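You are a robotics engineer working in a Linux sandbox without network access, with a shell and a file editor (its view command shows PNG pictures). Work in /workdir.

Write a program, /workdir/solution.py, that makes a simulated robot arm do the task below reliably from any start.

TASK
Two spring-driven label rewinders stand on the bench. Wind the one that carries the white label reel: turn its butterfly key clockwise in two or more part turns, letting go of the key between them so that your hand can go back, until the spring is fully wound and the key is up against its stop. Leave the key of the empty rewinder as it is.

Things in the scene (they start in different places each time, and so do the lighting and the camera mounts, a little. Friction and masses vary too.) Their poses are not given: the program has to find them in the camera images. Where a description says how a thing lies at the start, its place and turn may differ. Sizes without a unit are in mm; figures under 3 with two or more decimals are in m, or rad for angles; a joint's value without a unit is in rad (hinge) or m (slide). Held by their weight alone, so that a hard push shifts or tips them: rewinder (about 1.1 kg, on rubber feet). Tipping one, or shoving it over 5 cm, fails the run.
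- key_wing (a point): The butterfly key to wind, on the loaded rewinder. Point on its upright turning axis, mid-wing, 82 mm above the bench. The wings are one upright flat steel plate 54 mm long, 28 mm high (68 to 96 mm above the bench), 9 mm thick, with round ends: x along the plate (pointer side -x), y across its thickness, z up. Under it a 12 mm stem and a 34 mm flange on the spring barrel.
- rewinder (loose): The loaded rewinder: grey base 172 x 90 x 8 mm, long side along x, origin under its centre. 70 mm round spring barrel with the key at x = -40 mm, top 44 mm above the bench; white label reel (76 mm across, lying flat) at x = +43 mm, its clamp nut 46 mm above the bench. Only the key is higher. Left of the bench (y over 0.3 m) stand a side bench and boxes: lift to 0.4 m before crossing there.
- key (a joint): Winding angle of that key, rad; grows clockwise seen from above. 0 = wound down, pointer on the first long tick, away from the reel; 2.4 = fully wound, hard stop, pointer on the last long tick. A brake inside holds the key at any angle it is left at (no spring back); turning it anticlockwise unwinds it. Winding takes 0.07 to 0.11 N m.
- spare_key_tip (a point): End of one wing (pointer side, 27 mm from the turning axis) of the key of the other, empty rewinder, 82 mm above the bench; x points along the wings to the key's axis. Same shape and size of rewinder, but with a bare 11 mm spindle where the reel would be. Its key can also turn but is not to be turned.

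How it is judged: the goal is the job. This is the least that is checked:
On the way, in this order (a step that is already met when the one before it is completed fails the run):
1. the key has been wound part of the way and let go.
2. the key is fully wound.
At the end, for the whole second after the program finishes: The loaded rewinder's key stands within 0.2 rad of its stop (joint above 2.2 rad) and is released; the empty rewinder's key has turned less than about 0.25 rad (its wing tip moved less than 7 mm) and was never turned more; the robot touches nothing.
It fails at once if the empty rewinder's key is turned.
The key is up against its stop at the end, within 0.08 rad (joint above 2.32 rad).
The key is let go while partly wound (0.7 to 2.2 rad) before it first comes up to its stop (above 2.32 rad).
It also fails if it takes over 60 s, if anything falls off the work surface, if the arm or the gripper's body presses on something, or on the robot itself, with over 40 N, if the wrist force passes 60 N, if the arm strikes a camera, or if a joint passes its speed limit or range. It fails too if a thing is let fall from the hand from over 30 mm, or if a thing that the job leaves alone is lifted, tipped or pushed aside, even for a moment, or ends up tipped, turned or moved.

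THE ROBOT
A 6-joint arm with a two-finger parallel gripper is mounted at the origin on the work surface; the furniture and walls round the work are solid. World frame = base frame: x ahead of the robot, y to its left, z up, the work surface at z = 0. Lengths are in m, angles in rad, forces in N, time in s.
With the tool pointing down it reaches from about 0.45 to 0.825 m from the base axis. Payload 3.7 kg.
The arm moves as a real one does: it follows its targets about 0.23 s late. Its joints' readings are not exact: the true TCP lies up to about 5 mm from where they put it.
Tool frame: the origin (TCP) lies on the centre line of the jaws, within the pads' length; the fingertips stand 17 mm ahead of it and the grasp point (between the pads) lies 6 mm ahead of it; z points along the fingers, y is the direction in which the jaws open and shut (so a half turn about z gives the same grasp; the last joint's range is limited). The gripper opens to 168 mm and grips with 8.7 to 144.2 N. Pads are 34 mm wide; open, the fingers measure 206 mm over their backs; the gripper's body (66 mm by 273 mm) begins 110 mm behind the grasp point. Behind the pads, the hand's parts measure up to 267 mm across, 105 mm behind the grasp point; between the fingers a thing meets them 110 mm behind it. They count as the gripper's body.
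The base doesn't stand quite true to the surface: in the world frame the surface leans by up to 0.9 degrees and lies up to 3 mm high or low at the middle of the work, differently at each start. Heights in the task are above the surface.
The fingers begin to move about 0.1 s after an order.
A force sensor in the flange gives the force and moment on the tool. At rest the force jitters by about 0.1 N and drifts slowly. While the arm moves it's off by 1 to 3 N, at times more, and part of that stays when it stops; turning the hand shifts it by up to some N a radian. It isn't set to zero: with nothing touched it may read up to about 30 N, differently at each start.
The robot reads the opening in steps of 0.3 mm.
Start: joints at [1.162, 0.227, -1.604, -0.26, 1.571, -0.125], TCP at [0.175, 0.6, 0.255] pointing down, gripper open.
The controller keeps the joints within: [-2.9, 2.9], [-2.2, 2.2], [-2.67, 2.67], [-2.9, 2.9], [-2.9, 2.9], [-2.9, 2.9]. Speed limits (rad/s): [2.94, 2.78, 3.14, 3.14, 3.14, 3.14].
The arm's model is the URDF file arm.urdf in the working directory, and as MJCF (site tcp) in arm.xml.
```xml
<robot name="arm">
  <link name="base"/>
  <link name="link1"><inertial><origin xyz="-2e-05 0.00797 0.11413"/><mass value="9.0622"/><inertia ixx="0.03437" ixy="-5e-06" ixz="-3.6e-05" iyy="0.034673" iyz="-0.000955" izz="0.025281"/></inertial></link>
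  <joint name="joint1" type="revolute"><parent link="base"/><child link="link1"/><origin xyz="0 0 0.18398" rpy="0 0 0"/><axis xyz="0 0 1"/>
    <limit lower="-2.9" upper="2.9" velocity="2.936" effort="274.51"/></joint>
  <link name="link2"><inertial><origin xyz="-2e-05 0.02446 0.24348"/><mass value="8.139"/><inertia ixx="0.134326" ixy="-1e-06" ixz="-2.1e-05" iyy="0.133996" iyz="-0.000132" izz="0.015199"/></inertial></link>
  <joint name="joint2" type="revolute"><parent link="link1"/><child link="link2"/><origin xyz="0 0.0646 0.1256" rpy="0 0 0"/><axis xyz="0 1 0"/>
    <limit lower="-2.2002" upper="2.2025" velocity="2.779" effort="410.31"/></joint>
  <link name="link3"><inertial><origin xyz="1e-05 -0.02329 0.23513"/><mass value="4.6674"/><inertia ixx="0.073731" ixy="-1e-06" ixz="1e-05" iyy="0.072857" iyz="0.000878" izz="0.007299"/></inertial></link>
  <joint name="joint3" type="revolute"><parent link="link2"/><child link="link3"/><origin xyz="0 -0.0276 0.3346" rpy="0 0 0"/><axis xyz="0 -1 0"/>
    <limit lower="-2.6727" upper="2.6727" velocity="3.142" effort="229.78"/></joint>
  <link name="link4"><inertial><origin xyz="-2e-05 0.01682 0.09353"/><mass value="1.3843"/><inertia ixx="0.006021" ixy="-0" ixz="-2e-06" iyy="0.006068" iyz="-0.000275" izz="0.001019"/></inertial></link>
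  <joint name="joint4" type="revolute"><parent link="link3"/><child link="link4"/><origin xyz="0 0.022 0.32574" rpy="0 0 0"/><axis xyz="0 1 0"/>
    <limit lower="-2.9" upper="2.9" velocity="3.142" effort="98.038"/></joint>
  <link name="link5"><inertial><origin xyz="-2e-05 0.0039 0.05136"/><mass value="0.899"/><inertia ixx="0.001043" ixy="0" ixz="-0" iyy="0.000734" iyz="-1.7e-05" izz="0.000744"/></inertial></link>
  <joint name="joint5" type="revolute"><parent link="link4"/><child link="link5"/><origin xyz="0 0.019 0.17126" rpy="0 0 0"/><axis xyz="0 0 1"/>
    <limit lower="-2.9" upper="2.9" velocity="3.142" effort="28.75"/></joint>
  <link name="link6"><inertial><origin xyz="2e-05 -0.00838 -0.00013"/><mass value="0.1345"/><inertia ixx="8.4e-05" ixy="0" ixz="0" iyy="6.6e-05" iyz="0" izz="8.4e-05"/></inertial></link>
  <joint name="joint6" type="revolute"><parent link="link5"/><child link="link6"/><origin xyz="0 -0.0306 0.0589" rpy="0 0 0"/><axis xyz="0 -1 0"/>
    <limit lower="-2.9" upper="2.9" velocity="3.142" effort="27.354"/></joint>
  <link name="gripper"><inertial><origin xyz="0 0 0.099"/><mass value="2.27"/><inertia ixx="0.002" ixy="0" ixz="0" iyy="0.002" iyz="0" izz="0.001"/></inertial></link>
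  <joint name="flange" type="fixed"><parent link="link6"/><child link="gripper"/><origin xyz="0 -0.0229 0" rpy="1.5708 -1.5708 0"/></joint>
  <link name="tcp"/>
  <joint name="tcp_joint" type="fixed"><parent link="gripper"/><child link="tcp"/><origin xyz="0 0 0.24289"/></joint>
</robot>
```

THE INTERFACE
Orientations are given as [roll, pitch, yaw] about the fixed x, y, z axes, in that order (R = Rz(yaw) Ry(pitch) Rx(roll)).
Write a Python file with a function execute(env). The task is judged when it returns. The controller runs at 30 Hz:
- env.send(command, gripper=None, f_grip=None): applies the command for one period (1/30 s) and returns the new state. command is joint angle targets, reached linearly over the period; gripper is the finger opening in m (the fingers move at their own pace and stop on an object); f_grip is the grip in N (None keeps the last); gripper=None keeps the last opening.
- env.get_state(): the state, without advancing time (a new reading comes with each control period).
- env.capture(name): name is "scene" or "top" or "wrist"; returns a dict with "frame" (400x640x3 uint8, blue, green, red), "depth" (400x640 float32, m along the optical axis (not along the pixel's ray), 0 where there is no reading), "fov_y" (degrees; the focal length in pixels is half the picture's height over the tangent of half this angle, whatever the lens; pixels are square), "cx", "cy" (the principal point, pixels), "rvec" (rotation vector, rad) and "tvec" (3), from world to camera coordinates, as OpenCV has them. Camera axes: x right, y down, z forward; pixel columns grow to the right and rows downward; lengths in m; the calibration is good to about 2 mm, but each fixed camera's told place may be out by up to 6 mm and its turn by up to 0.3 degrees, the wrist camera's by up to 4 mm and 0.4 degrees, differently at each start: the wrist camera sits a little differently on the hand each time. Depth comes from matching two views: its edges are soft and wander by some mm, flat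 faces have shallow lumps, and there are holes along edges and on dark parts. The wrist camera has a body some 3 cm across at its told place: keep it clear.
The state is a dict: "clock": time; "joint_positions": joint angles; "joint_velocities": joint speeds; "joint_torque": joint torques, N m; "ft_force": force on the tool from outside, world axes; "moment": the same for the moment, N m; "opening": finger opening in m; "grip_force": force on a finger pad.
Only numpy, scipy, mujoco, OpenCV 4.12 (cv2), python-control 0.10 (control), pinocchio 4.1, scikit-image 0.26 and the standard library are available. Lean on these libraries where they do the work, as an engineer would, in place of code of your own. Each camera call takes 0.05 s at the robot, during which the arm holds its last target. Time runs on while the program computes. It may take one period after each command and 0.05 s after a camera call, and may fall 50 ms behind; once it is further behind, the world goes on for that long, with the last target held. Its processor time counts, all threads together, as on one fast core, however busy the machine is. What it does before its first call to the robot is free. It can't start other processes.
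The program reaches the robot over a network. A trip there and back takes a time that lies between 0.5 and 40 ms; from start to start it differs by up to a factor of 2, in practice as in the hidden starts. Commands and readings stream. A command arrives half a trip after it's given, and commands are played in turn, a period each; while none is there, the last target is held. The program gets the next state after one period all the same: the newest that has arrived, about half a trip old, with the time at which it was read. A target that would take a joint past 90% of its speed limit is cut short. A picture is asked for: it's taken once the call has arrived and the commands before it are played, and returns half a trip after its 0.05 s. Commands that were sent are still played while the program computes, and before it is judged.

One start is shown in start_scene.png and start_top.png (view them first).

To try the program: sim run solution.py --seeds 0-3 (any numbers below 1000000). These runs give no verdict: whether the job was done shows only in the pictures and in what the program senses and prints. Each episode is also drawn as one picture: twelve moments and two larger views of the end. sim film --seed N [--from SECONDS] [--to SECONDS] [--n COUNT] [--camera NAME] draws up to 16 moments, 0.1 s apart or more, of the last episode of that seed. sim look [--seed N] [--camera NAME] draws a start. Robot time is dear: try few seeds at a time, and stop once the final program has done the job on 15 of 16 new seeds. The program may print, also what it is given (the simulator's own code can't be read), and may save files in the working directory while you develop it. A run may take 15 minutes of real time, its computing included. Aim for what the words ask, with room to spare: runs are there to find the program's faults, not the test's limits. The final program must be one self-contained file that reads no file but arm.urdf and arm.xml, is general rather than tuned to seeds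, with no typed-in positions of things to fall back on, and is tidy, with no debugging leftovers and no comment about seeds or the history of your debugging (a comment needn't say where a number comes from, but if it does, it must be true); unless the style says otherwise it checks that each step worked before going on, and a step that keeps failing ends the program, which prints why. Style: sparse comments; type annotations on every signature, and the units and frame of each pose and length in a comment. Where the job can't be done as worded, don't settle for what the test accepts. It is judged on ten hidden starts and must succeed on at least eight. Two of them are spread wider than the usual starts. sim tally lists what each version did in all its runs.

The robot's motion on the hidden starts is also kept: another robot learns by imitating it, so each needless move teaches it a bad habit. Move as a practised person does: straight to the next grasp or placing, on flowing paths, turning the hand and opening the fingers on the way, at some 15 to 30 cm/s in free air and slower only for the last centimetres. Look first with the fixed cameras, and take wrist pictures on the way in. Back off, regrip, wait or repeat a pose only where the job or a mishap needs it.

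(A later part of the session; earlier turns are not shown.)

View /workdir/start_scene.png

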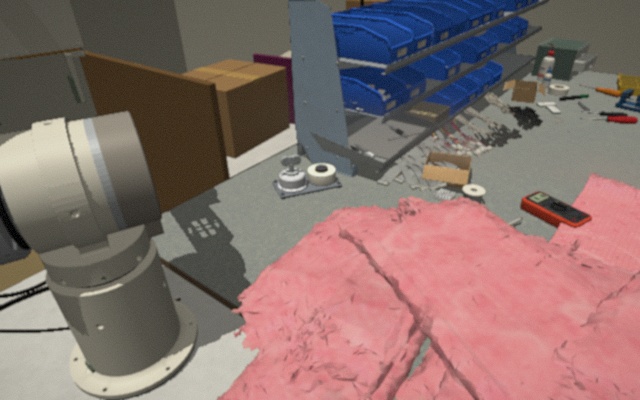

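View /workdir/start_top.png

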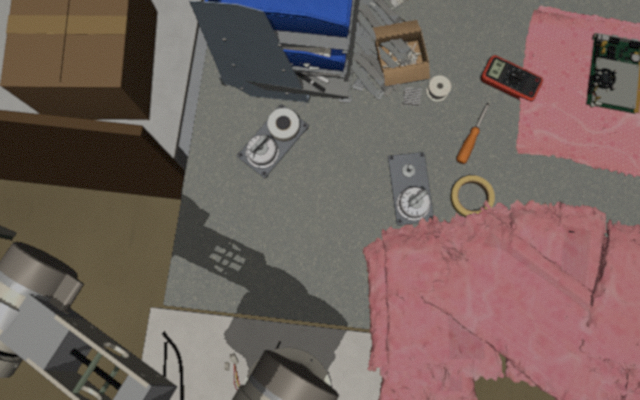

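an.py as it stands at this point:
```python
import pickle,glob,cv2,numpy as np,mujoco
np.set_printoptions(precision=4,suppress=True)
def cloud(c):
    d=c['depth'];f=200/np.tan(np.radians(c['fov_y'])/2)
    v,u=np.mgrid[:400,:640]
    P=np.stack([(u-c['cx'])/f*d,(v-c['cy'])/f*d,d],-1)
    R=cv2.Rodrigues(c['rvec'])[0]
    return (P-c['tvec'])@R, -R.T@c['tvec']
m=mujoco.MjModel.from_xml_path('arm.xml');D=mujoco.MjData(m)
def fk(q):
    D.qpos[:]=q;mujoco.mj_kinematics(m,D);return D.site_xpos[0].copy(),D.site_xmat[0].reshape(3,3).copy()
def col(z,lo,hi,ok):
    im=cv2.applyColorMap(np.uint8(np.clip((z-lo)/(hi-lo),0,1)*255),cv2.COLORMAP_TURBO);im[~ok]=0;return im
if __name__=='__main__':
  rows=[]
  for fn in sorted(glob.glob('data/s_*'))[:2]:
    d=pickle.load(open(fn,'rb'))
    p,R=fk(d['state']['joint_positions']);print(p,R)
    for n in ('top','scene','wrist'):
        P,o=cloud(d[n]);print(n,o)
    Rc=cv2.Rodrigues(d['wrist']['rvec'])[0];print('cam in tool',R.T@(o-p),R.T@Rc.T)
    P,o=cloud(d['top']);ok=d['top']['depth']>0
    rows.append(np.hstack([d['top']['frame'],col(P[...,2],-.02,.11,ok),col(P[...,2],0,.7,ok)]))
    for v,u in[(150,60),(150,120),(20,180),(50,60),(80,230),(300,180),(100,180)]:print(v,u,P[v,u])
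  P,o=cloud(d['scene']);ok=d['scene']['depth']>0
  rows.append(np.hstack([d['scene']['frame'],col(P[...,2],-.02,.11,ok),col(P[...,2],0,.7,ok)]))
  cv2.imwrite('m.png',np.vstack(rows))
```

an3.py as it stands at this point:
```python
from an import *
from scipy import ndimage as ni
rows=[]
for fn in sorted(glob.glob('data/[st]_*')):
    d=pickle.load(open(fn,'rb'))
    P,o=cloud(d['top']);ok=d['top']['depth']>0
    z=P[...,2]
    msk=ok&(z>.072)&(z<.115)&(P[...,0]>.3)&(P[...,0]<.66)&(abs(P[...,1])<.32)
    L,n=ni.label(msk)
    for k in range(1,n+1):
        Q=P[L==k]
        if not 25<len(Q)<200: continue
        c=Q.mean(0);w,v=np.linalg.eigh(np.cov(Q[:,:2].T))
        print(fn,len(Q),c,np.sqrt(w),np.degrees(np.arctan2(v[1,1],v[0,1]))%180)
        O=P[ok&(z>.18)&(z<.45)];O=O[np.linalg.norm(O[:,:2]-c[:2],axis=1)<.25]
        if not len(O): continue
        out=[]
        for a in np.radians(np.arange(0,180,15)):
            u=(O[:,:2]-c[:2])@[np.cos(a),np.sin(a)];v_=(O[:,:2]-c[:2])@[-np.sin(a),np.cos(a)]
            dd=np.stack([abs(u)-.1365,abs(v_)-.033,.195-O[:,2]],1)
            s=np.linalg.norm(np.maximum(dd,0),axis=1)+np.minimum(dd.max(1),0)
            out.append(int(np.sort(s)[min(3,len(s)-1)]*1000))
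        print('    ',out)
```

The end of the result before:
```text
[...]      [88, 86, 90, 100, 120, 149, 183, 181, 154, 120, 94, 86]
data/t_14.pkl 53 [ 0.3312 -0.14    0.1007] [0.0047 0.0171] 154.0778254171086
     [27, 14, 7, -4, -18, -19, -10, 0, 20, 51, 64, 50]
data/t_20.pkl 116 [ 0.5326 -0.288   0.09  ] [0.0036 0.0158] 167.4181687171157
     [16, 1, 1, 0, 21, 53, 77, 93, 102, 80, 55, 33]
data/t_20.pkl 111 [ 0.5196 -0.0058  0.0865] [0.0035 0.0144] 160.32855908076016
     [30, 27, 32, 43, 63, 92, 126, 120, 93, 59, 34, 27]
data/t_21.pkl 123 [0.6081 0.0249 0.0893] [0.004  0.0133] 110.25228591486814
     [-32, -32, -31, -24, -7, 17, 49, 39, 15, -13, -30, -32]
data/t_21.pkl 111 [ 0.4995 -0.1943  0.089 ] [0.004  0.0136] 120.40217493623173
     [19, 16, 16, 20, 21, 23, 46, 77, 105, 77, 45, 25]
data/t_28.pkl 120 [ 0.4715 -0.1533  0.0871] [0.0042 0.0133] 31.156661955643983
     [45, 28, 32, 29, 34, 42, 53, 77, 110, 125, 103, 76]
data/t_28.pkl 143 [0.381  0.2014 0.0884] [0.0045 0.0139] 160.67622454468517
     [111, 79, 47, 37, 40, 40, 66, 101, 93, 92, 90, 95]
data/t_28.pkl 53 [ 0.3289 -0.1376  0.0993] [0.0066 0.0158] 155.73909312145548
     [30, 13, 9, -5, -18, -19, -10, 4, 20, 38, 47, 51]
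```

```bash
cd /workdir; cat > an4.py <<'E'
from an import *
d=pickle.load(open('data/t_21.pkl','rb'))
P,o=cloud(d['top']);ok=d['top']['depth']>0
s=np.s_[70:190,240:380]
a=cv2.resize(np.hstack([d['top']['frame'][s],col(P[...,2],-.01,.11,ok)[s]]),None,fx=1280/280,fy=1280/280,interpolation=0)
P,o=cloud(d['wrist']);p,R=fk(d['state']['joint_positions']);T=(P-p)@R;ok=d['wrist']['depth']>0
b=np.hstack([d['wrist']['frame'],col(T[...,2],-.12,.03,ok)])
c=np.hstack([cv2.resize(x[200:360,380:540],None,fx=4,fy=4) for x in (d['wrist']['frame'],col(abs(T[...,1]),.074,.11,ok))])
cv2.imwrite('m.png',np.vstack([a,b,c]))
E
python an4.py
```

View /workdir/m.png

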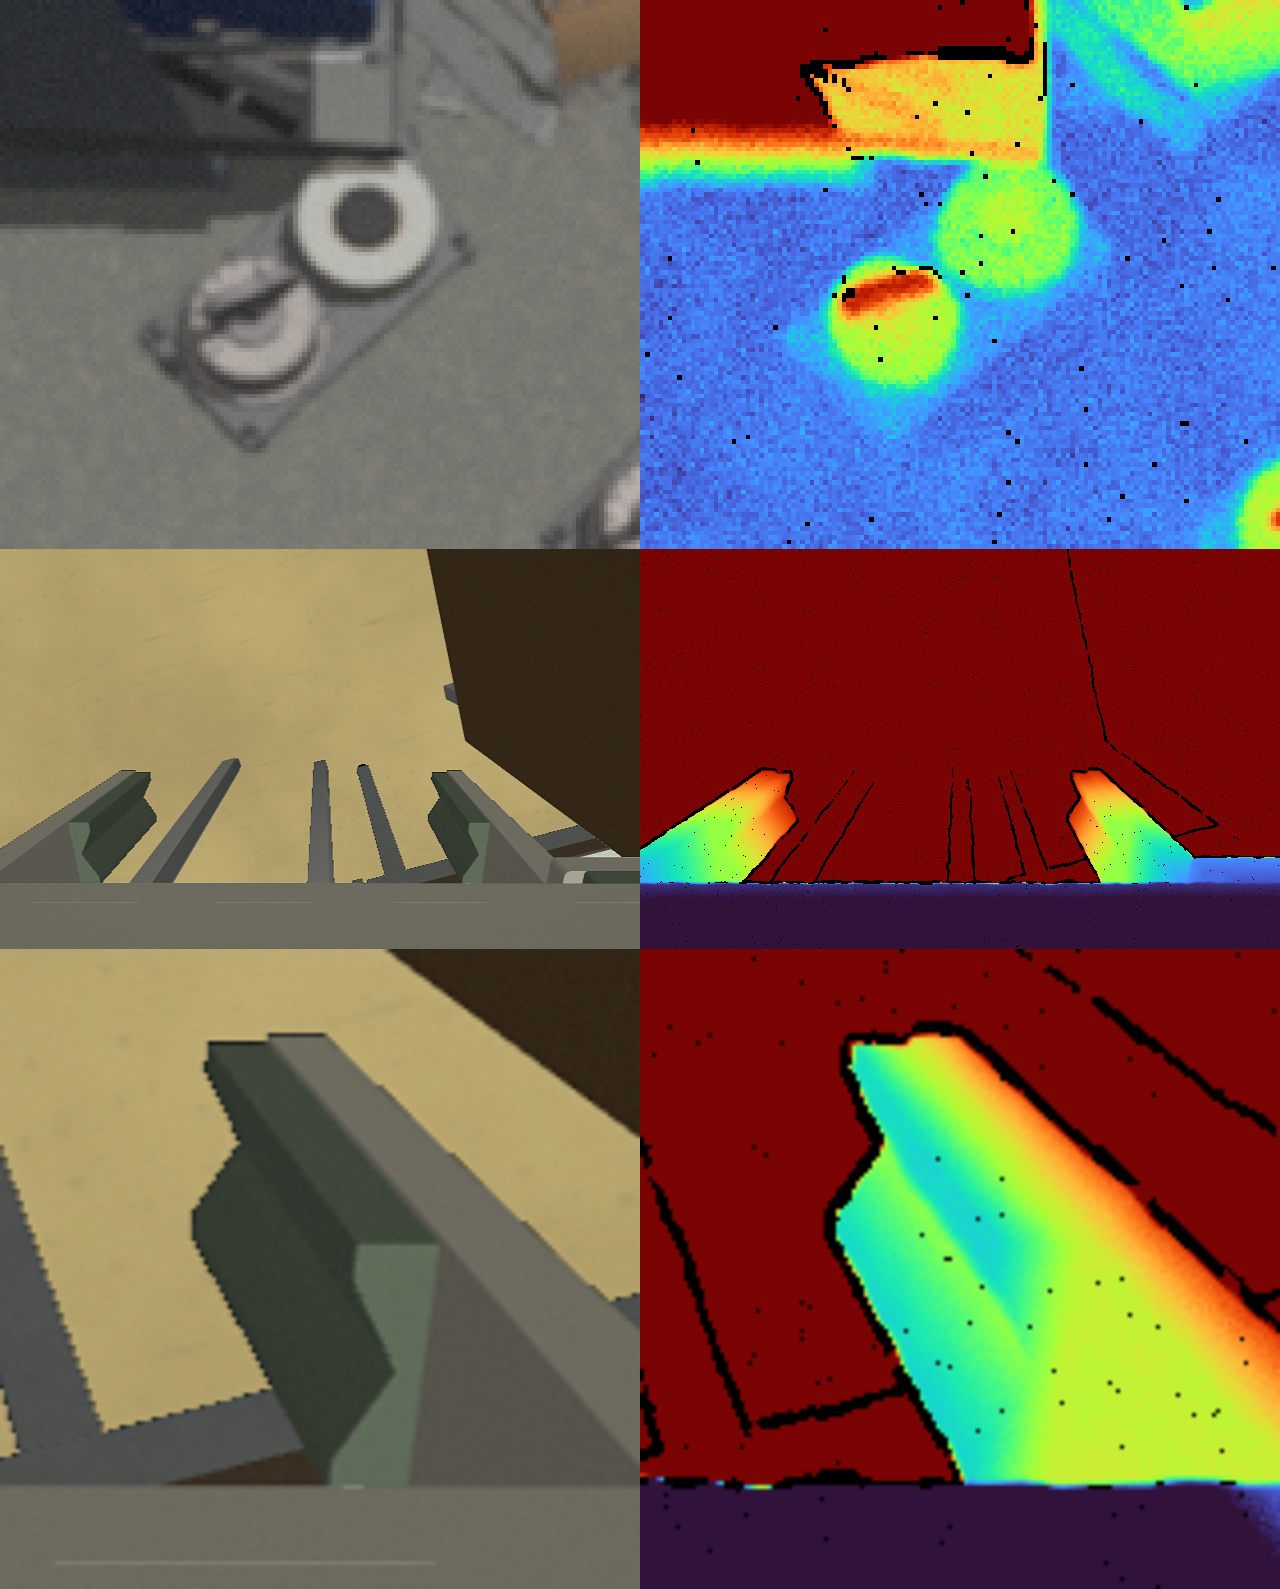

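```bash
cd /workdir; cat > an5.py <<'E'
from an import *
import matplotlib; matplotlib.use('Agg'); import matplotlib.pyplot as plt
F=sorted(glob.glob('data/[st]_*'))[:4]
fig,ax=plt.subplots(4,4,figsize=(18,16))
for fn,a in zip(F,ax):
    d=pickle.load(open(fn,'rb'))
    P,o=cloud(d['wrist']);p,R=fk(d['state']['joint_positions']);T=((P-p)@R)[d['wrist']['depth']>0]*1000
    T=T[(T[:,2]>-50)&(T[:,2]<35)&(abs(T[:,0])<35)&(abs(T[:,1])<125)]
    for k,s in enumerate((1,-1)):
        Q=T[T[:,1]*s>0]
        a[k].scatter(Q[:,1]*s,Q[:,0],c=Q[:,2],s=2);a[k].set_xlim(75,115);a[k].set_ylim(-25,25);a[k].grid()
        a[2+k].scatter(Q[:,1]*s,Q[:,2],c=Q[:,0],s=2);a[2+k].set_xlim(75,115);a[2+k].set_ylim(-50,25);a[2+k].grid()
plt.tight_layout();plt.savefig('m.png',dpi=85)
E
python an5.py
```

View /workdir/m.png

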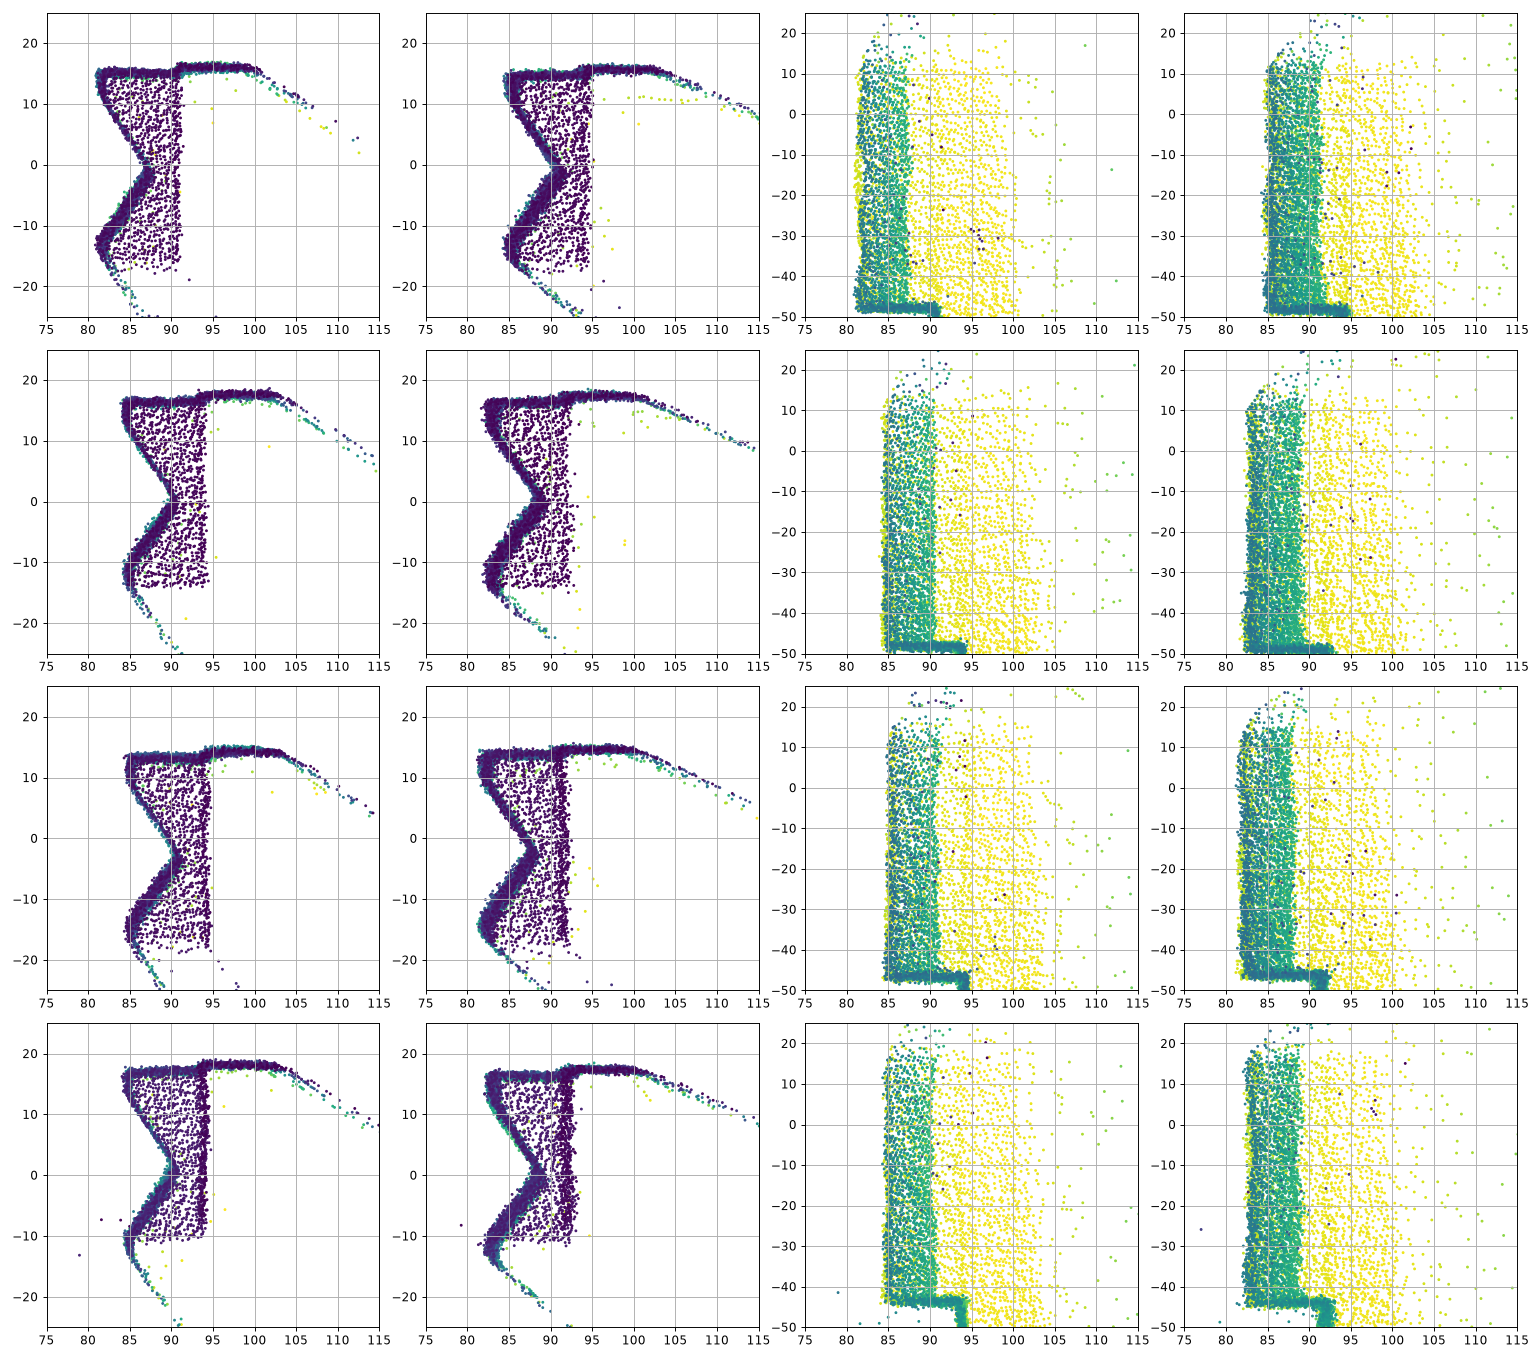

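```bash
cd /workdir; cat > solution.py <<'E'
"""Wind the loaded label rewinder's key up to its stop in part turns.

Lengths are in m, angles in rad and poses in the world (base) frame unless a comment says otherwise.
"""
from dataclasses import dataclass, replace
from itertools import combinations
from typing import Any, Iterator

import cv2
import mujoco
import numpy as np
from scipy import ndimage
from scipy.optimize import least_squares
from scipy.spatial.transform import Rotation

Array = np.ndarray
RATE = 30.0  # Hz
UP = np.array([0.0, 0.0, 1.0])
QUARTER = np.pi / 2

# Rewinder; heights are m above the bench, sizes in m.
KEY_HEIGHT = 0.082
WING_LENGTH, WING_HEIGHT, WING_THICKNESS = 0.054, 0.028, 0.009
BARREL_HEIGHT, BARREL_RADIUS = 0.044, 0.035
REEL_RADIUS, REEL_DISTANCE = 0.038, 0.083
STOP_ANGLE = 2.4  # rad of winding

# Hand; m in the tool frame.
FINGERTIP = 0.017
PAD_SIDE, PAD_BACK = 0.016, -0.047
GROOVE_DEPTH, GROOVE_HALF_WIDTH = 0.0065, 0.0115
HAND_BOXES = np.array([  # centre, half sizes
    [[0.0, 0.0, -0.171], [0.033, 0.137, 0.072]],  # body
    [[0.0, 0.0, -0.041], [0.018, 0.065, 0.058]],  # fingers, part open
    [[0.07, 0.02, -0.205], [0.048, 0.025, 0.025]],  # wrist camera and its mount
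])
WRIST_RADIUS = 0.06  # m, round the wrist joints
JOINT_LIMITS = np.array([2.8, 2.1, 2.62, 2.8, 2.8, 2.8])  # rad, inside the controller's

GRIP_DEPTH = 0.009  # m of fingertip past the middle of the wings, along the fingers
GRIP_FORCE = 12.0  # N; light, so that the grip yields at the stop before the rewinder does
HOVER = 0.08  # m above the grip pose
CROSSING_Y, CROSSING_Z = 0.3, 0.42  # m; the TCP stays this high left of the bench
TRAVEL_SPEED = 0.3  # m/s
GOOD_CLEARANCE = 0.02  # m
YAW_GRID = np.radians(np.arange(-220.0, 221.0, 5.0))


class Failure(Exception):
    """A step that could not be done."""


@dataclass(frozen=True)
class Key:
    centre: Array  # m, world: on the turning axis, mid-wing
    heading: float  # rad, world yaw of the wing plate (modulo pi)
    base_yaw: float  # rad, world yaw of the line from the key to the reel

    @property
    def angle(self) -> float:
        """Winding angle, rad."""
        return STOP_ANGLE / 2 + wrap_half(self.base_yaw - self.heading - STOP_ANGLE / 2)


@dataclass(frozen=True)
class Stroke:
    yaw: float  # rad, world yaw of the hand as it takes the key
    until: float  # rad, winding angle at which the stroke ends
    on_ends: bool  # held by the wing ends, in the pads' grooves, and not by the faces


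def wrap_half(angle: float) -> float:
    return (angle + QUARTER) % np.pi - QUARTER


def hand_rotation(yaw: float, lean: float) -> Array:
    """Tool to world: fingers down, swung about the jaw axis toward tool x by lean."""
    return Rotation.from_euler("ZXY", [yaw, np.pi, lean]).as_matrix()


def grip_position(centre: Array, yaw: float, lean: float) -> Array:
    """TCP position (m, world) for holding a key whose centre is given (m, world)."""
    return centre + (GRIP_DEPTH - FINGERTIP) * hand_rotation(yaw, lean)[:, 2]


class Kinematics:
    def __init__(self) -> None:
        self.model = mujoco.MjModel.from_xml_path("arm.xml")
        self.data = mujoco.MjData(self.model)

    def forward(self, joints: Array) -> tuple[Array, Array]:
        """TCP position (m, world) and tool-to-world rotation."""
        self.data.qpos[:] = joints
        mujoco.mj_kinematics(self.model, self.data)
        return self.data.site_xpos[0].copy(), self.data.site_xmat[0].reshape(3, 3).copy()

    def wrist_points(self, joints: Array) -> Array:
        """Origins of the three wrist joints (m, world)."""
        self.forward(joints)
        return np.array([self.data.body(name).xpos for name in ("link4", "link5", "link6")])

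    def inverse(self, position: Array, rotation: Array, guess: Array) -> Array | None:
        """Joint angles near the guess for a TCP pose (m, world), whatever the joint limits."""
        joints = guess.copy()
        jacobian = np.zeros((6, 6))
        for _ in range(40):
            at, turned = self.forward(joints)
            error = np.concatenate([position - at, cv2.Rodrigues(rotation @ turned.T)[0].ravel()])
            if np.abs(error).max() < 2e-5:
                return joints
            mujoco.mj_comPos(self.model, self.data)
            mujoco.mj_jacSite(self.model, self.data, jacobian[:3], jacobian[3:], 0)
            step = np.linalg.solve(jacobian.T @ jacobian + 1e-6 * np.eye(6), jacobian.T @ error)
            joints += step * min(1.0, 0.3 / np.abs(step).max())
        return None


# ---------------------------------------------------------------- perception

def point_cloud(shot: dict[str, Any]) -> Array:
    """A point (m, world) for each pixel; NaN where there is no reading."""
    depth = np.where(shot["depth"] > 0, shot["depth"], np.nan).astype(np.float32)
    rows, columns = np.indices(depth.shape, dtype=np.float32)
    focal = float(depth.shape[0] / 2 / np.tan(np.radians(shot["fov_y"]) / 2))
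    points = np.dstack([(columns - shot["cx"]) / focal * depth, (rows - shot["cy"]) / focal * depth, depth])
    rotation = cv2.Rodrigues(np.asarray(shot["rvec"], float))[0]
    return (points - np.float32(shot["tvec"])) @ np.float32(rotation)


def bench_heights(points: Array, near: Array) -> Array:
    """Heights (m) of points (m, world) above the bench, whose plane is fitted to those marked near."""
    bench = points[near & (np.abs(points[..., 2]) < 0.03)][::5]
    if len(bench) < 100:
        raise Failure("the bench is not in view")
    design = np.column_stack([bench[:, :2], np.ones(len(bench))])
    plane = np.array([0.0, 0.0, np.median(bench[:, 2])])
    for band in (0.012, 0.008, 0.005, 0.004):
        close = np.abs(design @ plane - bench[:, 2]) < band
        plane = np.linalg.lstsq(design[close], bench[close, 2], rcond=None)[0]
    return points[..., 2] - points[..., :2] @ plane[:2] - plane[2]


def find_reel(offsets: Array, heights: Array) -> tuple[float, float]:
    """World yaw from a key to its reel, and how well a reel fits there (about 1 at best).

    offsets are the points' places relative to the key (m, world x and y), heights m above the bench.
    """
    radii = np.linalg.norm(offsets, axis=1)
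    around = (radii > BARREL_RADIUS + 0.006) & (radii < REEL_DISTANCE + REEL_RADIUS + 0.02)
    offsets, raised = offsets[around], (heights[around] > 0.024) & (heights[around] < 0.058)
    yaws = np.radians(np.arange(-180.0, 180.0, 4.0))
    centres = REEL_DISTANCE * np.column_stack([np.cos(yaws), np.sin(yaws)])
    distances = np.linalg.norm(offsets - centres[:, None], axis=2)
    disc = distances < REEL_RADIUS - 0.004
    rim = (distances > REEL_RADIUS + 0.004) & (distances < REEL_RADIUS + 0.014)
    scores = (disc & raised).sum(1) / (disc.sum(1) + 10) - (rim & raised).sum(1) / (rim.sum(1) + 10)
    best = int(np.argmax(scores))
    if scores[best] <= 0:
        return 0.0, 0.0
    centre = offsets[raised & (distances[best] < REEL_RADIUS + 0.006)].mean(0)
    return float(np.arctan2(centre[1], centre[0])), float(scores[best])


def find_loaded_key(cloud: Array) -> Key:
    """The key that has a reel beside it, from the top camera's cloud (m, world)."""
    reach = np.linalg.norm(cloud[..., :2], axis=2)
    workspace = (reach > 0.3) & (reach < 0.85) & (cloud[..., 0] > 0.2)
    heights = bench_heights(cloud, workspace & (np.abs(cloud[..., 1]) < CROSSING_Y))
    blobs = workspace & (heights > KEY_HEIGHT - WING_HEIGHT / 2) & (heights < 0.115)
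    labels, _ = ndimage.label(blobs, np.ones((3, 3)))
    sizes = np.bincount(labels.ravel())
    points, levels = cloud[workspace], heights[workspace]
    found = []
    for label in np.flatnonzero((sizes > 25) & (sizes < 300)):
        wing = cloud[labels == label]
        centre = wing.mean(0)
        offsets = points[:, :2] - centre[:2]
        radii = np.linalg.norm(offsets, axis=1)
        barrel = (radii < BARREL_RADIUS - 0.005) & (levels < KEY_HEIGHT - WING_HEIGHT / 2)
        if barrel.sum() < 100 or np.mean(np.abs(levels[barrel] - BARREL_HEIGHT) < 0.012) < 0.6:
            continue
        centre[2] += KEY_HEIGHT - heights[labels == label].mean()
        along = np.linalg.eigh(np.cov(wing[:, :2].T))[1][:, 1]
        base_yaw, score = find_reel(offsets, levels)
        found.append((score, Key(centre.astype(float), float(np.arctan2(along[1], along[0])), base_yaw)))
    score, key = max(found, key=lambda item: item[0], default=(0.0, None))
    if score < 0.5:
        raise Failure("no rewinder with a reel is in view")
    return key


def find_obstacles(cloud: Array, key: Key) -> Array:
    """Points (m, relative to the key's centre, world axes) of tall things within the hand's reach."""
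    steady = np.abs(cloud[..., 2] - cv2.medianBlur(np.nan_to_num(cloud[..., 2]), 3)) < 0.01
    points = cloud[steady] - key.centre
    radii = np.linalg.norm(points[:, :2], axis=1)
    robot = np.linalg.norm(cloud[steady][:, :2], axis=1) < 0.2
    points = points[(radii > 0.045) & (radii < 0.27) & (points[:, 2] > 0.0) & (points[:, 2] < 0.4) & ~robot]
    _, cell, counts = np.unique(np.floor(points / 0.01) @ [1, 100, 10000], return_inverse=True, return_counts=True)
    means = np.column_stack([np.bincount(cell, points[:, axis]) for axis in range(3)]) / counts[:, None]
    return np.vstack([means[counts > 1], [0.0, 0.0, -1.0]]).astype(np.float32)


def wrist_camera_error(cloud: Array, tcp: Array, rotation: Array, opening: float) -> Array:
    """How far (m, tool frame) the wrist camera sees the finger pads from where they are."""
    points = (cloud[::2, ::2].reshape(-1, 3) - tcp) @ rotation
    behind_face = np.abs(points[:, 1]) - opening / 2
    points = points[(np.abs(points[:, 0]) < 0.022) & (np.abs(behind_face - 0.001) < 0.007)
                    & (points[:, 2] > PAD_BACK - 0.008) & (points[:, 2] < 0.005)]
    if len(points) < 200:
        raise Failure("the wrist camera does not see the fingers")

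    def pad_distance(error: Array) -> Array:
        x, y, z = (points - error).T
        groove = GROOVE_DEPTH * np.clip(1 - np.abs(x) / GROOVE_HALF_WIDTH, 0, 1)
        return np.max([opening / 2 + groove - np.abs(y), x - PAD_SIDE, PAD_BACK - z], axis=0)

    rough = least_squares(pad_distance, np.zeros(3), loss="soft_l1", f_scale=0.001, x_scale=0.001).x
    return least_squares(pad_distance, rough, loss="cauchy", f_scale=0.0005, x_scale=0.001).x
E
cat > an6.py <<'E'
import pickle,glob,time
from solution import *
np.set_printoptions(precision=4,suppress=True)
K=Kinematics()
for fn in sorted(glob.glob('data/[st]_*')):
    d=pickle.load(open(fn,'rb'));t=time.time()
    c=point_cloud(d['top']);k=find_loaded_key(c);o=find_obstacles(c,k);t1=time.time()
    e=wrist_camera_error(point_cloud(d['wrist']),*K.forward(d['state']['joint_positions']),d['state']['opening'])
    print(fn[-12:],k,round(k.angle,2),len(o),e*1000,round(t1-t,3),round(time.time()-t1,3))
print(hand_rotation(1.287,0),hand_rotation(0,.3))
E
OMP_NUM_THREADS=1 python an6.py
```

```text
80759786.pkl Key(centre=array([ 0.4646, -0.1534,  0.0782]), heading=-2.432657138417945, base_yaw=0.7411679625511169) 0.03 1047 [-0.7666 -1.5002 -1.2859] 0.15 0.014
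61143267.pkl Key(centre=array([ 0.4687, -0.2239,  0.0764]), heading=-2.7584042766134176, base_yaw=0.2796311378479004) -0.1 1273 [ 0.5255  0.9357 -1.9381] 0.125 0.018
76497523.pkl Key(centre=array([0.5175, 0.1537, 0.0889]), heading=2.3150288974861213, base_yaw=-0.45904919505119324) 0.37 1455 [-2.1237  1.6799  0.3187] 0.152 0.016
38002089.pkl Key(centre=array([ 0.4526, -0.1728,  0.0823]), heading=2.5011195404142947, base_yaw=-0.38157451152801514) 0.26 1154 [0.831  0.9343 2.9919] 0.123 0.012
ata/t_10.pkl Key(centre=array([0.5593, 0.0964, 0.0809]), heading=3.0248457881072666, base_yaw=-0.051635708659887314) 0.07 1569 [-2.0416 -1.7766  2.0059] 0.126 0.013
ata/t_14.pkl Key(centre=array([ 0.4775, -0.2796,  0.0847]), heading=-3.035417886544821, base_yaw=0.47083544731140137) 0.36 1499 [-0.95    1.9023 -1.2656] 0.153 0.013
ata/t_20.pkl Key(centre=array([ 0.5321, -0.2874,  0.0909]), heading=2.9314691132559494, base_yaw=0.02059062384068966) 0.23 1055 [ 0.2494  0.8616 -1.6343] 0.12 0.012
ata/t_21.pkl Key(centre=array([0.608 , 0.025 , 0.0891]), heading=1.9134913174468524, base_yaw=-0.8766016960144043) 0.35 1561 [ 1.6674  1.1896 -0.8912] 0.134 0.012
ata/t_28.pkl Key(centre=array([0.381 , 0.2014, 0.0857]), heading=2.8043291199710327, base_yaw=-0.035283032804727554) 0.3 285 [ 2.3656 -0.6748  1.5917] 0.116 0.012
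[[ 0.28  0.96  0.  ]
 [ 0.96 -0.28 -0.  ]
 [ 0.    0.   -1.  ]] [[ 0.9553  0.      0.2955]
 [ 0.     -1.     -0.    ]
 [ 0.2955  0.     -0.9553]]
```

```bash
cd /workdir; cat >> solution.py <<'E'


def refine_key(cloud: Array, guess: Key) -> Key:
    """Fit the wing plate, barrel and reel to a wrist camera cloud (m, world)."""
    cloud = cloud[np.linalg.norm(cloud[..., :2] - guess.centre[:2], axis=2) < 0.16]
    offsets = cloud[:, :2] - guess.centre[:2]
    radii = np.linalg.norm(offsets, axis=1)
    heights = bench_heights(cloud, radii > 0.07)
    wing = (radii < 0.05) & (np.abs(heights - KEY_HEIGHT) < WING_HEIGHT / 2 + 0.004)
    if wing.sum() < 150:
        raise Failure("the wrist camera does not see the key")
    points = cloud[wing][::2]

    def wing_distance(pose: Array) -> Array:
        x, y, z = ((points - pose[:3]) @ Rotation.from_rotvec(pose[3] * UP).as_matrix()).T
        outline = np.hypot(np.maximum(np.abs(x) - (WING_LENGTH - WING_HEIGHT) / 2, 0), z) - WING_HEIGHT / 2
        return np.maximum(outline, np.abs(y) - WING_THICKNESS / 2)

    top = cloud[wing & (heights > np.percentile(heights[wing], 90) - 0.004)]
    pose = np.array([*np.median(top[:, :2], axis=0), np.median(top[:, 2]) - WING_HEIGHT / 2, guess.heading])
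    fit = least_squares(wing_distance, pose, loss="cauchy", f_scale=0.0007, x_scale=[0.001, 0.001, 0.001, 0.05])
    if np.mean(np.abs(fit.fun) < 0.0015) < 0.5:
        raise Failure("what the wrist camera sees is not shaped like the key")
    return Key(fit.x[:3], float(fit.x[3]), guess.base_yaw)


# ---------------------------------------------------------------- planning

def yaw_clearances(kinematics: Kinematics, joints: Array, key: Key, obstacles: Array, lean: float) -> Array:
    """Gap (m) between robot and obstacles when holding the key at each yaw of YAW_GRID; -1 if out of reach."""
    gaps = np.full(len(YAW_GRID), -1.0)
    middle = len(YAW_GRID) // 2
    facing_key = np.array([np.arctan2(key.centre[1], key.centre[0]), *joints[1:5], 0.0])
    for indices in (range(middle, len(YAW_GRID)), range(middle - 1, -1, -1)):
        guess = facing_key
        for index in indices:
            rotation = hand_rotation(YAW_GRID[index], lean)
            tcp = grip_position(key.centre, YAW_GRID[index], lean)
            solved = kinematics.inverse(tcp, rotation, guess)
            if solved is None:
                continue
            guess = solved
            wrist = kinematics.wrist_points(solved)
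            if np.any(np.abs(solved) > JOINT_LIMITS) or abs(solved[4]) < 0.4:
                continue
            local = (obstacles + np.float32(key.centre - tcp)) @ np.float32(rotation)
            outside = np.abs(local - HAND_BOXES[:, :1]) - HAND_BOXES[:, 1:]
            hand = np.linalg.norm(np.maximum(outside, 0), axis=2) + np.minimum(outside.max(2), 0)
            arm = np.linalg.norm(obstacles - (wrist - key.centre)[:, None], axis=2) - WRIST_RADIUS
            gaps[index] = min(hand.min(), arm.min())
    return gaps


def stroke_sequences(key: Key, hand_yaw: float, max_turn: float) -> Iterator[list[Stroke]]:
    """Ways to wind the key with the hand going back a half or a quarter turn between strokes."""
    start = key.angle
    pauses = [angle for angle in np.arange(0.3, 2.01, 0.1) if angle > start + 0.15]
    splits = [split for count in (1, 2) for split in combinations(pauses, count)
              if split[-1] > 0.85 and np.all(np.diff(split) > 0.25)] or [()]
    for quarters in range(-6, 7):
        if abs(key.heading + quarters * QUARTER - hand_yaw) > max_turn:
            continue
        for split in splits:
            for back in (2, 1):
                yield [Stroke(key.heading + (quarters + n * back) * QUARTER - (begin - start), end,
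                              (quarters + n * back) % 2 == 1)
                       for n, (begin, end) in enumerate(zip((start, *split), (*split, STOP_ANGLE)))]


def plan_strokes(key: Key, gaps: Array, hand_yaw: float, max_turn: float) -> tuple[float, float, list[Stroke]]:
    """Cost, least gap (m) and strokes of the best sequence: clear of things, short, even and by the faces."""
    grid, gaps, start = YAW_GRID.tolist(), gaps.tolist(), key.angle
    step = grid[1] - grid[0]
    best = (np.inf, -1.0, [])
    for strokes in stroke_sequences(key, hand_yaw, max_turn):
        turns = [stroke.until - begin for stroke, begin in zip(strokes, [start] + [s.until for s in strokes])]
        low = round((min(stroke.yaw - turn for stroke, turn in zip(strokes, turns)) - grid[0]) / step)
        high = round((max(stroke.yaw for stroke in strokes) - grid[0]) / step)
        if low < 1 or high >= len(grid):
            continue
        gap = min(gaps[low:high + 1])
        cost = (200 * max(GOOD_CLEARANCE - gap, 0) + len(strokes) + 0.5 * sum(s.on_ends for s in strokes)
                + 0.2 * (max(turns) - min(turns)) + 0.1 * abs(strokes[0].yaw - hand_yaw))
        if cost < best[0]:
            best = (cost, gap, strokes)
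    return best


def plan_hand(kinematics: Kinematics, joints: Array, key: Key, obstacles: Array,
              hand_yaw: float) -> tuple[float, Array, Stroke]:
    """Lean (rad), its gaps (m) over YAW_GRID and the first stroke; the hand leans only where room is short."""
    options = []
    for lean in np.radians([0, 10, -10, 20, -20, 30, -30, 40, -40]):
        lean_cost = 2.0 * abs(lean)
        if options and min(option[0] for option in options) < 2.2 + lean_cost:
            break
        gaps = yaw_clearances(kinematics, joints, key, obstacles, lean)
        cost, gap, strokes = plan_strokes(key, gaps, hand_yaw, 2 * np.pi)
        options.append((cost + lean_cost, gap, lean, gaps, strokes))
    _, gap, lean, gaps, strokes = min(options, key=lambda option: option[0])
    if gap < 0:
        raise Failure("there is no room for the hand to turn the key")
    return lean, gaps, strokes[0]


def smooth_step(share: float | Array) -> float | Array:
    share = np.clip(share, 0.0, 1.0)
    return share * share * (3 - 2 * share)


def progress(duration: float, ramp: float) -> Array:
    """Share of a move done at each control period; speed rises and falls over ramp (s)."""
    times = (np.arange(max(int(np.ceil(duration * RATE)), 2)) + 0.5) / RATE
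    speed = smooth_step(times / ramp) * smooth_step((times[-1] + times[0] - times) / ramp)
    return np.cumsum(speed) / speed.sum()


def travel_path(start: Array, goal: Array) -> Array:
    """TCP positions (m, world) for each control period: up, across the side bench's edge and down to goal."""
    corners = [start]
    if start[1] > CROSSING_Y:
        share = min((start[1] - CROSSING_Y + 0.02) / (start[1] - goal[1]), 1.0)
        corners += [[*start[:2], CROSSING_Z], [*(start + share * (goal - start))[:2], CROSSING_Z]]
    corners = np.array([*corners, goal + 0.05 * UP, goal])
    along = np.concatenate([[0], np.cumsum(np.linalg.norm(np.diff(corners, axis=0), axis=1))])
    spacing, rounding, margin = 0.002, 15, 60
    samples = np.linspace(0, along[-1], int(along[-1] / spacing))
    line = np.column_stack([np.interp(samples, along, column) for column in corners.T])
    padded = np.pad(line, ((margin, margin), (0, 0)), mode="reflect", reflect_type="odd")
    curve = ndimage.gaussian_filter1d(padded, rounding, axis=0)[margin:-margin]
    along = np.concatenate([[0], np.cumsum(np.linalg.norm(np.diff(curve, axis=0), axis=1))])
    distances = along[-1] * progress(along[-1] / TRAVEL_SPEED + 0.45, 0.45)
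    return np.column_stack([np.interp(distances, along, column) for column in curve.T])


# ---------------------------------------------------------------- motion

class Hand:
    """Streams hand poses: TCP position (m, world), yaw and lean (rad) as in hand_rotation."""

    def __init__(self, env: Any, kinematics: Kinematics) -> None:
        self.env, self.kinematics = env, kinematics
        self.state = env.get_state()
        self.joints = np.array(self.state["joint_positions"], float)
        self.position, rotation = kinematics.forward(self.joints)
        self.yaw, self.lean = float(np.arctan2(rotation[1, 0], rotation[0, 0])), 0.0

    def step(self, position: Array, yaw: float, opening: float | None = None) -> None:
        joints = self.kinematics.inverse(position, hand_rotation(yaw, self.lean), self.joints)
        if joints is None:
            raise Failure("a pose is out of reach")
        self.joints, self.position, self.yaw = joints, position, yaw
        self.state = self.env.send(joints, gripper=opening, f_grip=GRIP_FORCE)

    def hold(self, opening: float | None = None) -> None:
        self.step(self.position, self.yaw, opening)

    def measured_pose(self) -> tuple[Array, float]:
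        """TCP position (m, world) and yaw (rad) by the joint readings."""
        position, rotation = self.kinematics.forward(self.state["joint_positions"])
        return position, self.yaw + wrap_half(np.arctan2(rotation[0, 1], -rotation[1, 1]) - self.yaw)

    def look(self, error: Array) -> Array:
        """Wrist camera cloud (m, world), less the camera's error (m, tool frame)."""
        return point_cloud(self.env.capture("wrist")) - np.float32(hand_rotation(self.yaw, self.lean) @ error)


def execute(env: Any) -> None:
    kinematics = Kinematics()
    hand = Hand(env, kinematics)
    cloud = point_cloud(env.capture("top"))
    error = wrist_camera_error(point_cloud(env.capture("wrist")), *kinematics.forward(hand.joints), hand.state["opening"])
    key = find_loaded_key(cloud)
    lean, gaps, first = plan_hand(kinematics, hand.joints, key, find_obstacles(cloud, key), hand.yaw)
    print(key, key.angle, lean, first, error, env.get_state()['clock'])
    path = travel_path(hand.position, grip_position(key.centre, first.yaw, lean) + HOVER * UP)
    yaw0 = hand.yaw
    for n, p in enumerate(path):
        s = smooth_step((n / len(path) - 0.1) / 0.7)
        hand.lean = lean * s
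        hand.step(p, yaw0 + s * (first.yaw - yaw0), 0.08 if first.on_ends else 0.05)
    print(refine_key(hand.look(error), key))
    for _ in range(20): hand.hold()
    key = refine_key(hand.look(error), key)
    print(key, key.angle)
    _, gap, strokes = plan_strokes(key, gaps, hand.yaw, 0.7)
    print(gap, strokes)
    p0, y0 = hand.position, hand.yaw
    for s in progress(0.9, 0.4):
        hand.step(p0 + s * (grip_position(key.centre, strokes[0].yaw, lean) - p0), y0 + s * (strokes[0].yaw - y0))
    def turn(to, T, r=0.35):
        y0 = hand.yaw
        for s in progress(T, r):
            y = y0 + s * (to - y0)
            hand.step(grip_position(key.centre, y, lean), y)
    a = key.angle
    for st in strokes:
        if st is not strokes[0]:
            turn(st.yaw, 1.8)
        for _ in range(15): hand.hold()
        print(refine_key(hand.look(error), replace(key, heading=key.heading - (a - key.angle))))
        for _ in range(35): hand.hold(0.0)
        if st is strokes[-1]:
            turn(st.yaw - (st.until - a - 0.15), 1.1)
            turn(hand.yaw - 0.24, 1.3, 0.1)
        else:
            turn(st.yaw - (st.until - a), 1.2)
        a = st.until
        for _ in range(15): hand.hold()
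        for _ in range(30): hand.hold(0.07)
    p0 = hand.position
    for s in progress(0.7, 0.3): hand.step(p0 + s * HOVER * UP, hand.yaw)
    for _ in range(10): hand.hold()
    k2 = refine_key(hand.look(error), replace(key, heading=key.base_yaw - 2.4))
    print(k2, k2.angle)
E
cat > rec.py <<'E'


import pickle as _p, time as _t
_execute = execute
class _Rec:
    def __init__(s, env): s.e=env; s.log=[]; s.shots=[]
    def get_state(s): return s.e.get_state()
    def send(s, q, gripper=None, f_grip=None):
        st=s.e.send(q, gripper=gripper, f_grip=f_grip); s.log.append((np.array(q),gripper,st)); return st
    def capture(s, n):
        c=s.e.capture(n); s.shots.append((n,len(s.log),c,s.e.get_state())); return c
def execute(env):
    r=_Rec(env)
    try: _execute(r)
    finally: _p.dump((r.log,r.shots),open('data/last.pkl','wb'))
E
cat > run.sh <<'E'
cat solution.py rec.py > dev.py
for s in "$@"; do sim run dev.py --seeds $s; mv data/last.pkl data/r_$s.pkl; done
E
cat > an7.py <<'E'
import pickle,glob,time
from solution import *
np.set_printoptions(precision=4,suppress=True,linewidth=200)
K=Kinematics()
for fn in sorted(glob.glob('data/[st]_*')):
    d=pickle.load(open(fn,'rb'));t=time.time();q=d['state']['joint_positions']
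    c=point_cloud(d['top']);k=find_loaded_key(c);o=find_obstacles(c,k)
    try:
        lean,g,f=plan_hand(K,q,k,o,1.287)
    except Failure as e: print(fn,e);continue
    t1=time.time();r=plan_strokes(k,g,f.yaw,.7)
    print(fn[-12:],k.centre,round(np.degrees(lean)),round(r[1],3),[(round(s.yaw,2),round(float(s.until),2),s.on_ends) for s in r[2]],round(t1-t,2),round(time.time()-t1,3))
E
OMP_NUM_THREADS=1 python an7.py
```

```text
80759786.pkl [ 0.4646 -0.1534  0.0782] 0 0.026 [(0.71, 1.2, False), (np.float64(1.11), 2.4, True)] 0.35 0.003
61143267.pkl [ 0.4687 -0.2239  0.0764] -10 0.019 [(0.38, 0.4, False), (np.float64(1.45), 1.9, True), (np.float64(1.52), 2.4, False)] 0.62 0.003
76497523.pkl [0.5175 0.1537 0.0889] 0 0.031 [(-0.83, 1.4, False), (np.float64(1.28), 2.4, False)] 0.18 0.002
38002089.pkl [ 0.4526 -0.1728  0.0823] -10 0.024 [(0.93, 1.5, True), (np.float64(1.26), 2.4, False)] 0.35 0.002
ata/t_10.pkl [0.5593 0.0964 0.0809] 20 0.024 [(-0.12, 0.9, False), (np.float64(0.62), 2.4, True)] 0.52 0.002
ata/t_14.pkl [ 0.4775 -0.2796  0.0847] -30 0.026 [(0.11, 1.0, False), (np.float64(1.04), 2.4, True)] 0.59 0.002
ata/t_20.pkl [ 0.5321 -0.2874  0.0909] 0 0.023 [(1.36, 1.7, True), (np.float64(1.46), 2.4, False)] 0.26 0.002
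ata/t_21.pkl [0.608  0.025  0.0891] 30 0.026 [(0.34, 1.3, True), (np.float64(0.96), 2.4, False)] 0.63 0.002
ata/t_28.pkl [0.381  0.2014 0.0857] 0 0.037 [(-0.34, 1.4, False), (np.float64(1.71), 2.4, False)] 0.16 0.002
```

```bash
cd /workdir; python - <<'E'
s=open('solution.py').read()
a=s.index("    _, cell, counts = np.unique");b=s.index("def wrist_camera_error")
s=s[:a]+'''    _, cell, counts = np.unique(np.floor(points / CELL) @ [1, 100, 10000], return_inverse=True, return_counts=True)
    surface = (np.column_stack([np.bincount(cell, column) for column in points.T]) / counts[:, None])[counts > 1]

    # Whatever is seen from above is taken to be solid all the way down.
    rows, columns = (np.floor(surface[:, :2] / CELL).astype(int) + 30).T
    tops = np.zeros((60, 60))
    np.maximum.at(tops, (rows, columns), surface[:, 2])
    highest = surface[:, 2] == tops[rows, columns]
    floors = ndimage.minimum_filter(tops, 3)[rows, columns]
    walls = [surface[highest & (surface[:, 2] - drop > floors)] - drop * UP for drop in np.arange(0.02, 0.4, 0.02)]
    return np.vstack([surface, *walls]).astype(np.float32)


'''+s[b:]
s=s.replace("GOOD_CLEARANCE = 0.02  # m\n","GOOD_CLEARANCE = 0.02  # m\nCELL = 0.01  # m, spacing of obstacle points\n")
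s=s.replace("min(hand.min(), arm.min())","min(hand.min(initial=1.0), arm.min(initial=1.0))")
open('solution.py','w').write(s)
E
OMP_NUM_THREADS=1 python an7.py; bash run.sh 2
```

```text
80759786.pkl [ 0.4646 -0.1534  0.0782] 0 0.026 [(0.71, 1.2, False), (np.float64(1.11), 2.4, True)] 0.46 0.004
61143267.pkl [ 0.4687 -0.2239  0.0764] -10 0.019 [(0.38, 0.4, False), (np.float64(1.45), 1.9, True), (np.float64(1.52), 2.4, False)] 0.85 0.003
76497523.pkl [0.5175 0.1537 0.0889] 0 0.029 [(-0.83, 1.4, False), (np.float64(1.28), 2.4, False)] 0.24 0.003
38002089.pkl [ 0.4526 -0.1728  0.0823] -10 0.024 [(0.93, 1.5, True), (np.float64(1.26), 2.4, False)] 0.59 0.004
ata/t_10.pkl [0.5593 0.0964 0.0809] 20 0.024 [(-0.12, 0.9, False), (np.float64(0.62), 2.4, True)] 1.16 0.004
ata/t_14.pkl [ 0.4775 -0.2796  0.0847] -30 0.014 [(0.11, 1.1, False), (np.float64(0.94), 2.4, True)] 1.03 0.003
ata/t_20.pkl [ 0.5321 -0.2874  0.0909] 0 0.023 [(1.36, 1.7, True), (np.float64(1.46), 2.4, False)] 0.43 0.004
ata/t_21.pkl [0.608  0.025  0.0891] 30 0.026 [(0.34, 1.3, True), (np.float64(0.96), 2.4, False)] 1.38 0.003
ata/t_28.pkl [0.381  0.2014 0.0857] 0 0.037 [(-0.34, 1.4, False), (np.float64(1.71), 2.4, False)] 0.22 0.003
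seed 2: stopped at 5.77 s: the program stopped with an error, or used up its computing time (5.77 s, 0.18 s of it while the program computed)
  peaks (forces smoothed over 0.04 s; joint_speed as a share of its limit): {'wrist_N': 3.45, 'joint_speed': 0.28}
  printed:
    Traceback (most recent call last):
      File "/workdir/dev.py", line 457, in execute
        try: _execute(r)
             ~~~~~~~~^^^
      File "/workdir/dev.py", line 429, in execute
        print(refine_key(hand.look(error), replace(key, heading=key.heading - (a - key.angle))))
              ~~~~~~~~~~^^^^^^^^^^^^^^^^^^^^^^^^^^^^^^^^^^^^^^^^^^^^^^^^^^^^^^^^^^^^^^^^^^^^^^^
      File "/workdir/dev.py", line 251, in refine_key
        raise Failure("what the wrist camera sees is not shaped like the key")
    program.Failure: what the wrist camera sees is not shaped like the key
    Key(centre=array([0.51749712, 0.15371981, 0.08893871]), heading=2.3150288974861213, base_yaw=-0.45904919505119324) 0.3675145610524788 0.0 Stroke(yaw=-0.8265637561036718, until=np.float64(1.4000000000000004), on_ends=False) [-0.00211835  0.00170689  0.00040515] 0.2833
    Key(centre=array([0.51449788, 0.15714269, 0.08297061]), heading=2.3589981208673625, base_yaw=-0.45904919505119324)
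    Key(centre=array([0.51472514, 0.15712365, 0.08292218]), heading=2.3593257711148024, base_yaw=-0.45904919505119324) 0.3232176874237973
    0.02938142438968116 [Stroke(yaw=-0.7822668824749908, until=np.float64(1.4000000000000004), on_ends=False), Stroke(yaw=np.float64(1.2825434585385993), until=2.4, on_ends=False)]
seed 2 drawn, picture: /workdir/pics/film_10_2.png
1 run
```

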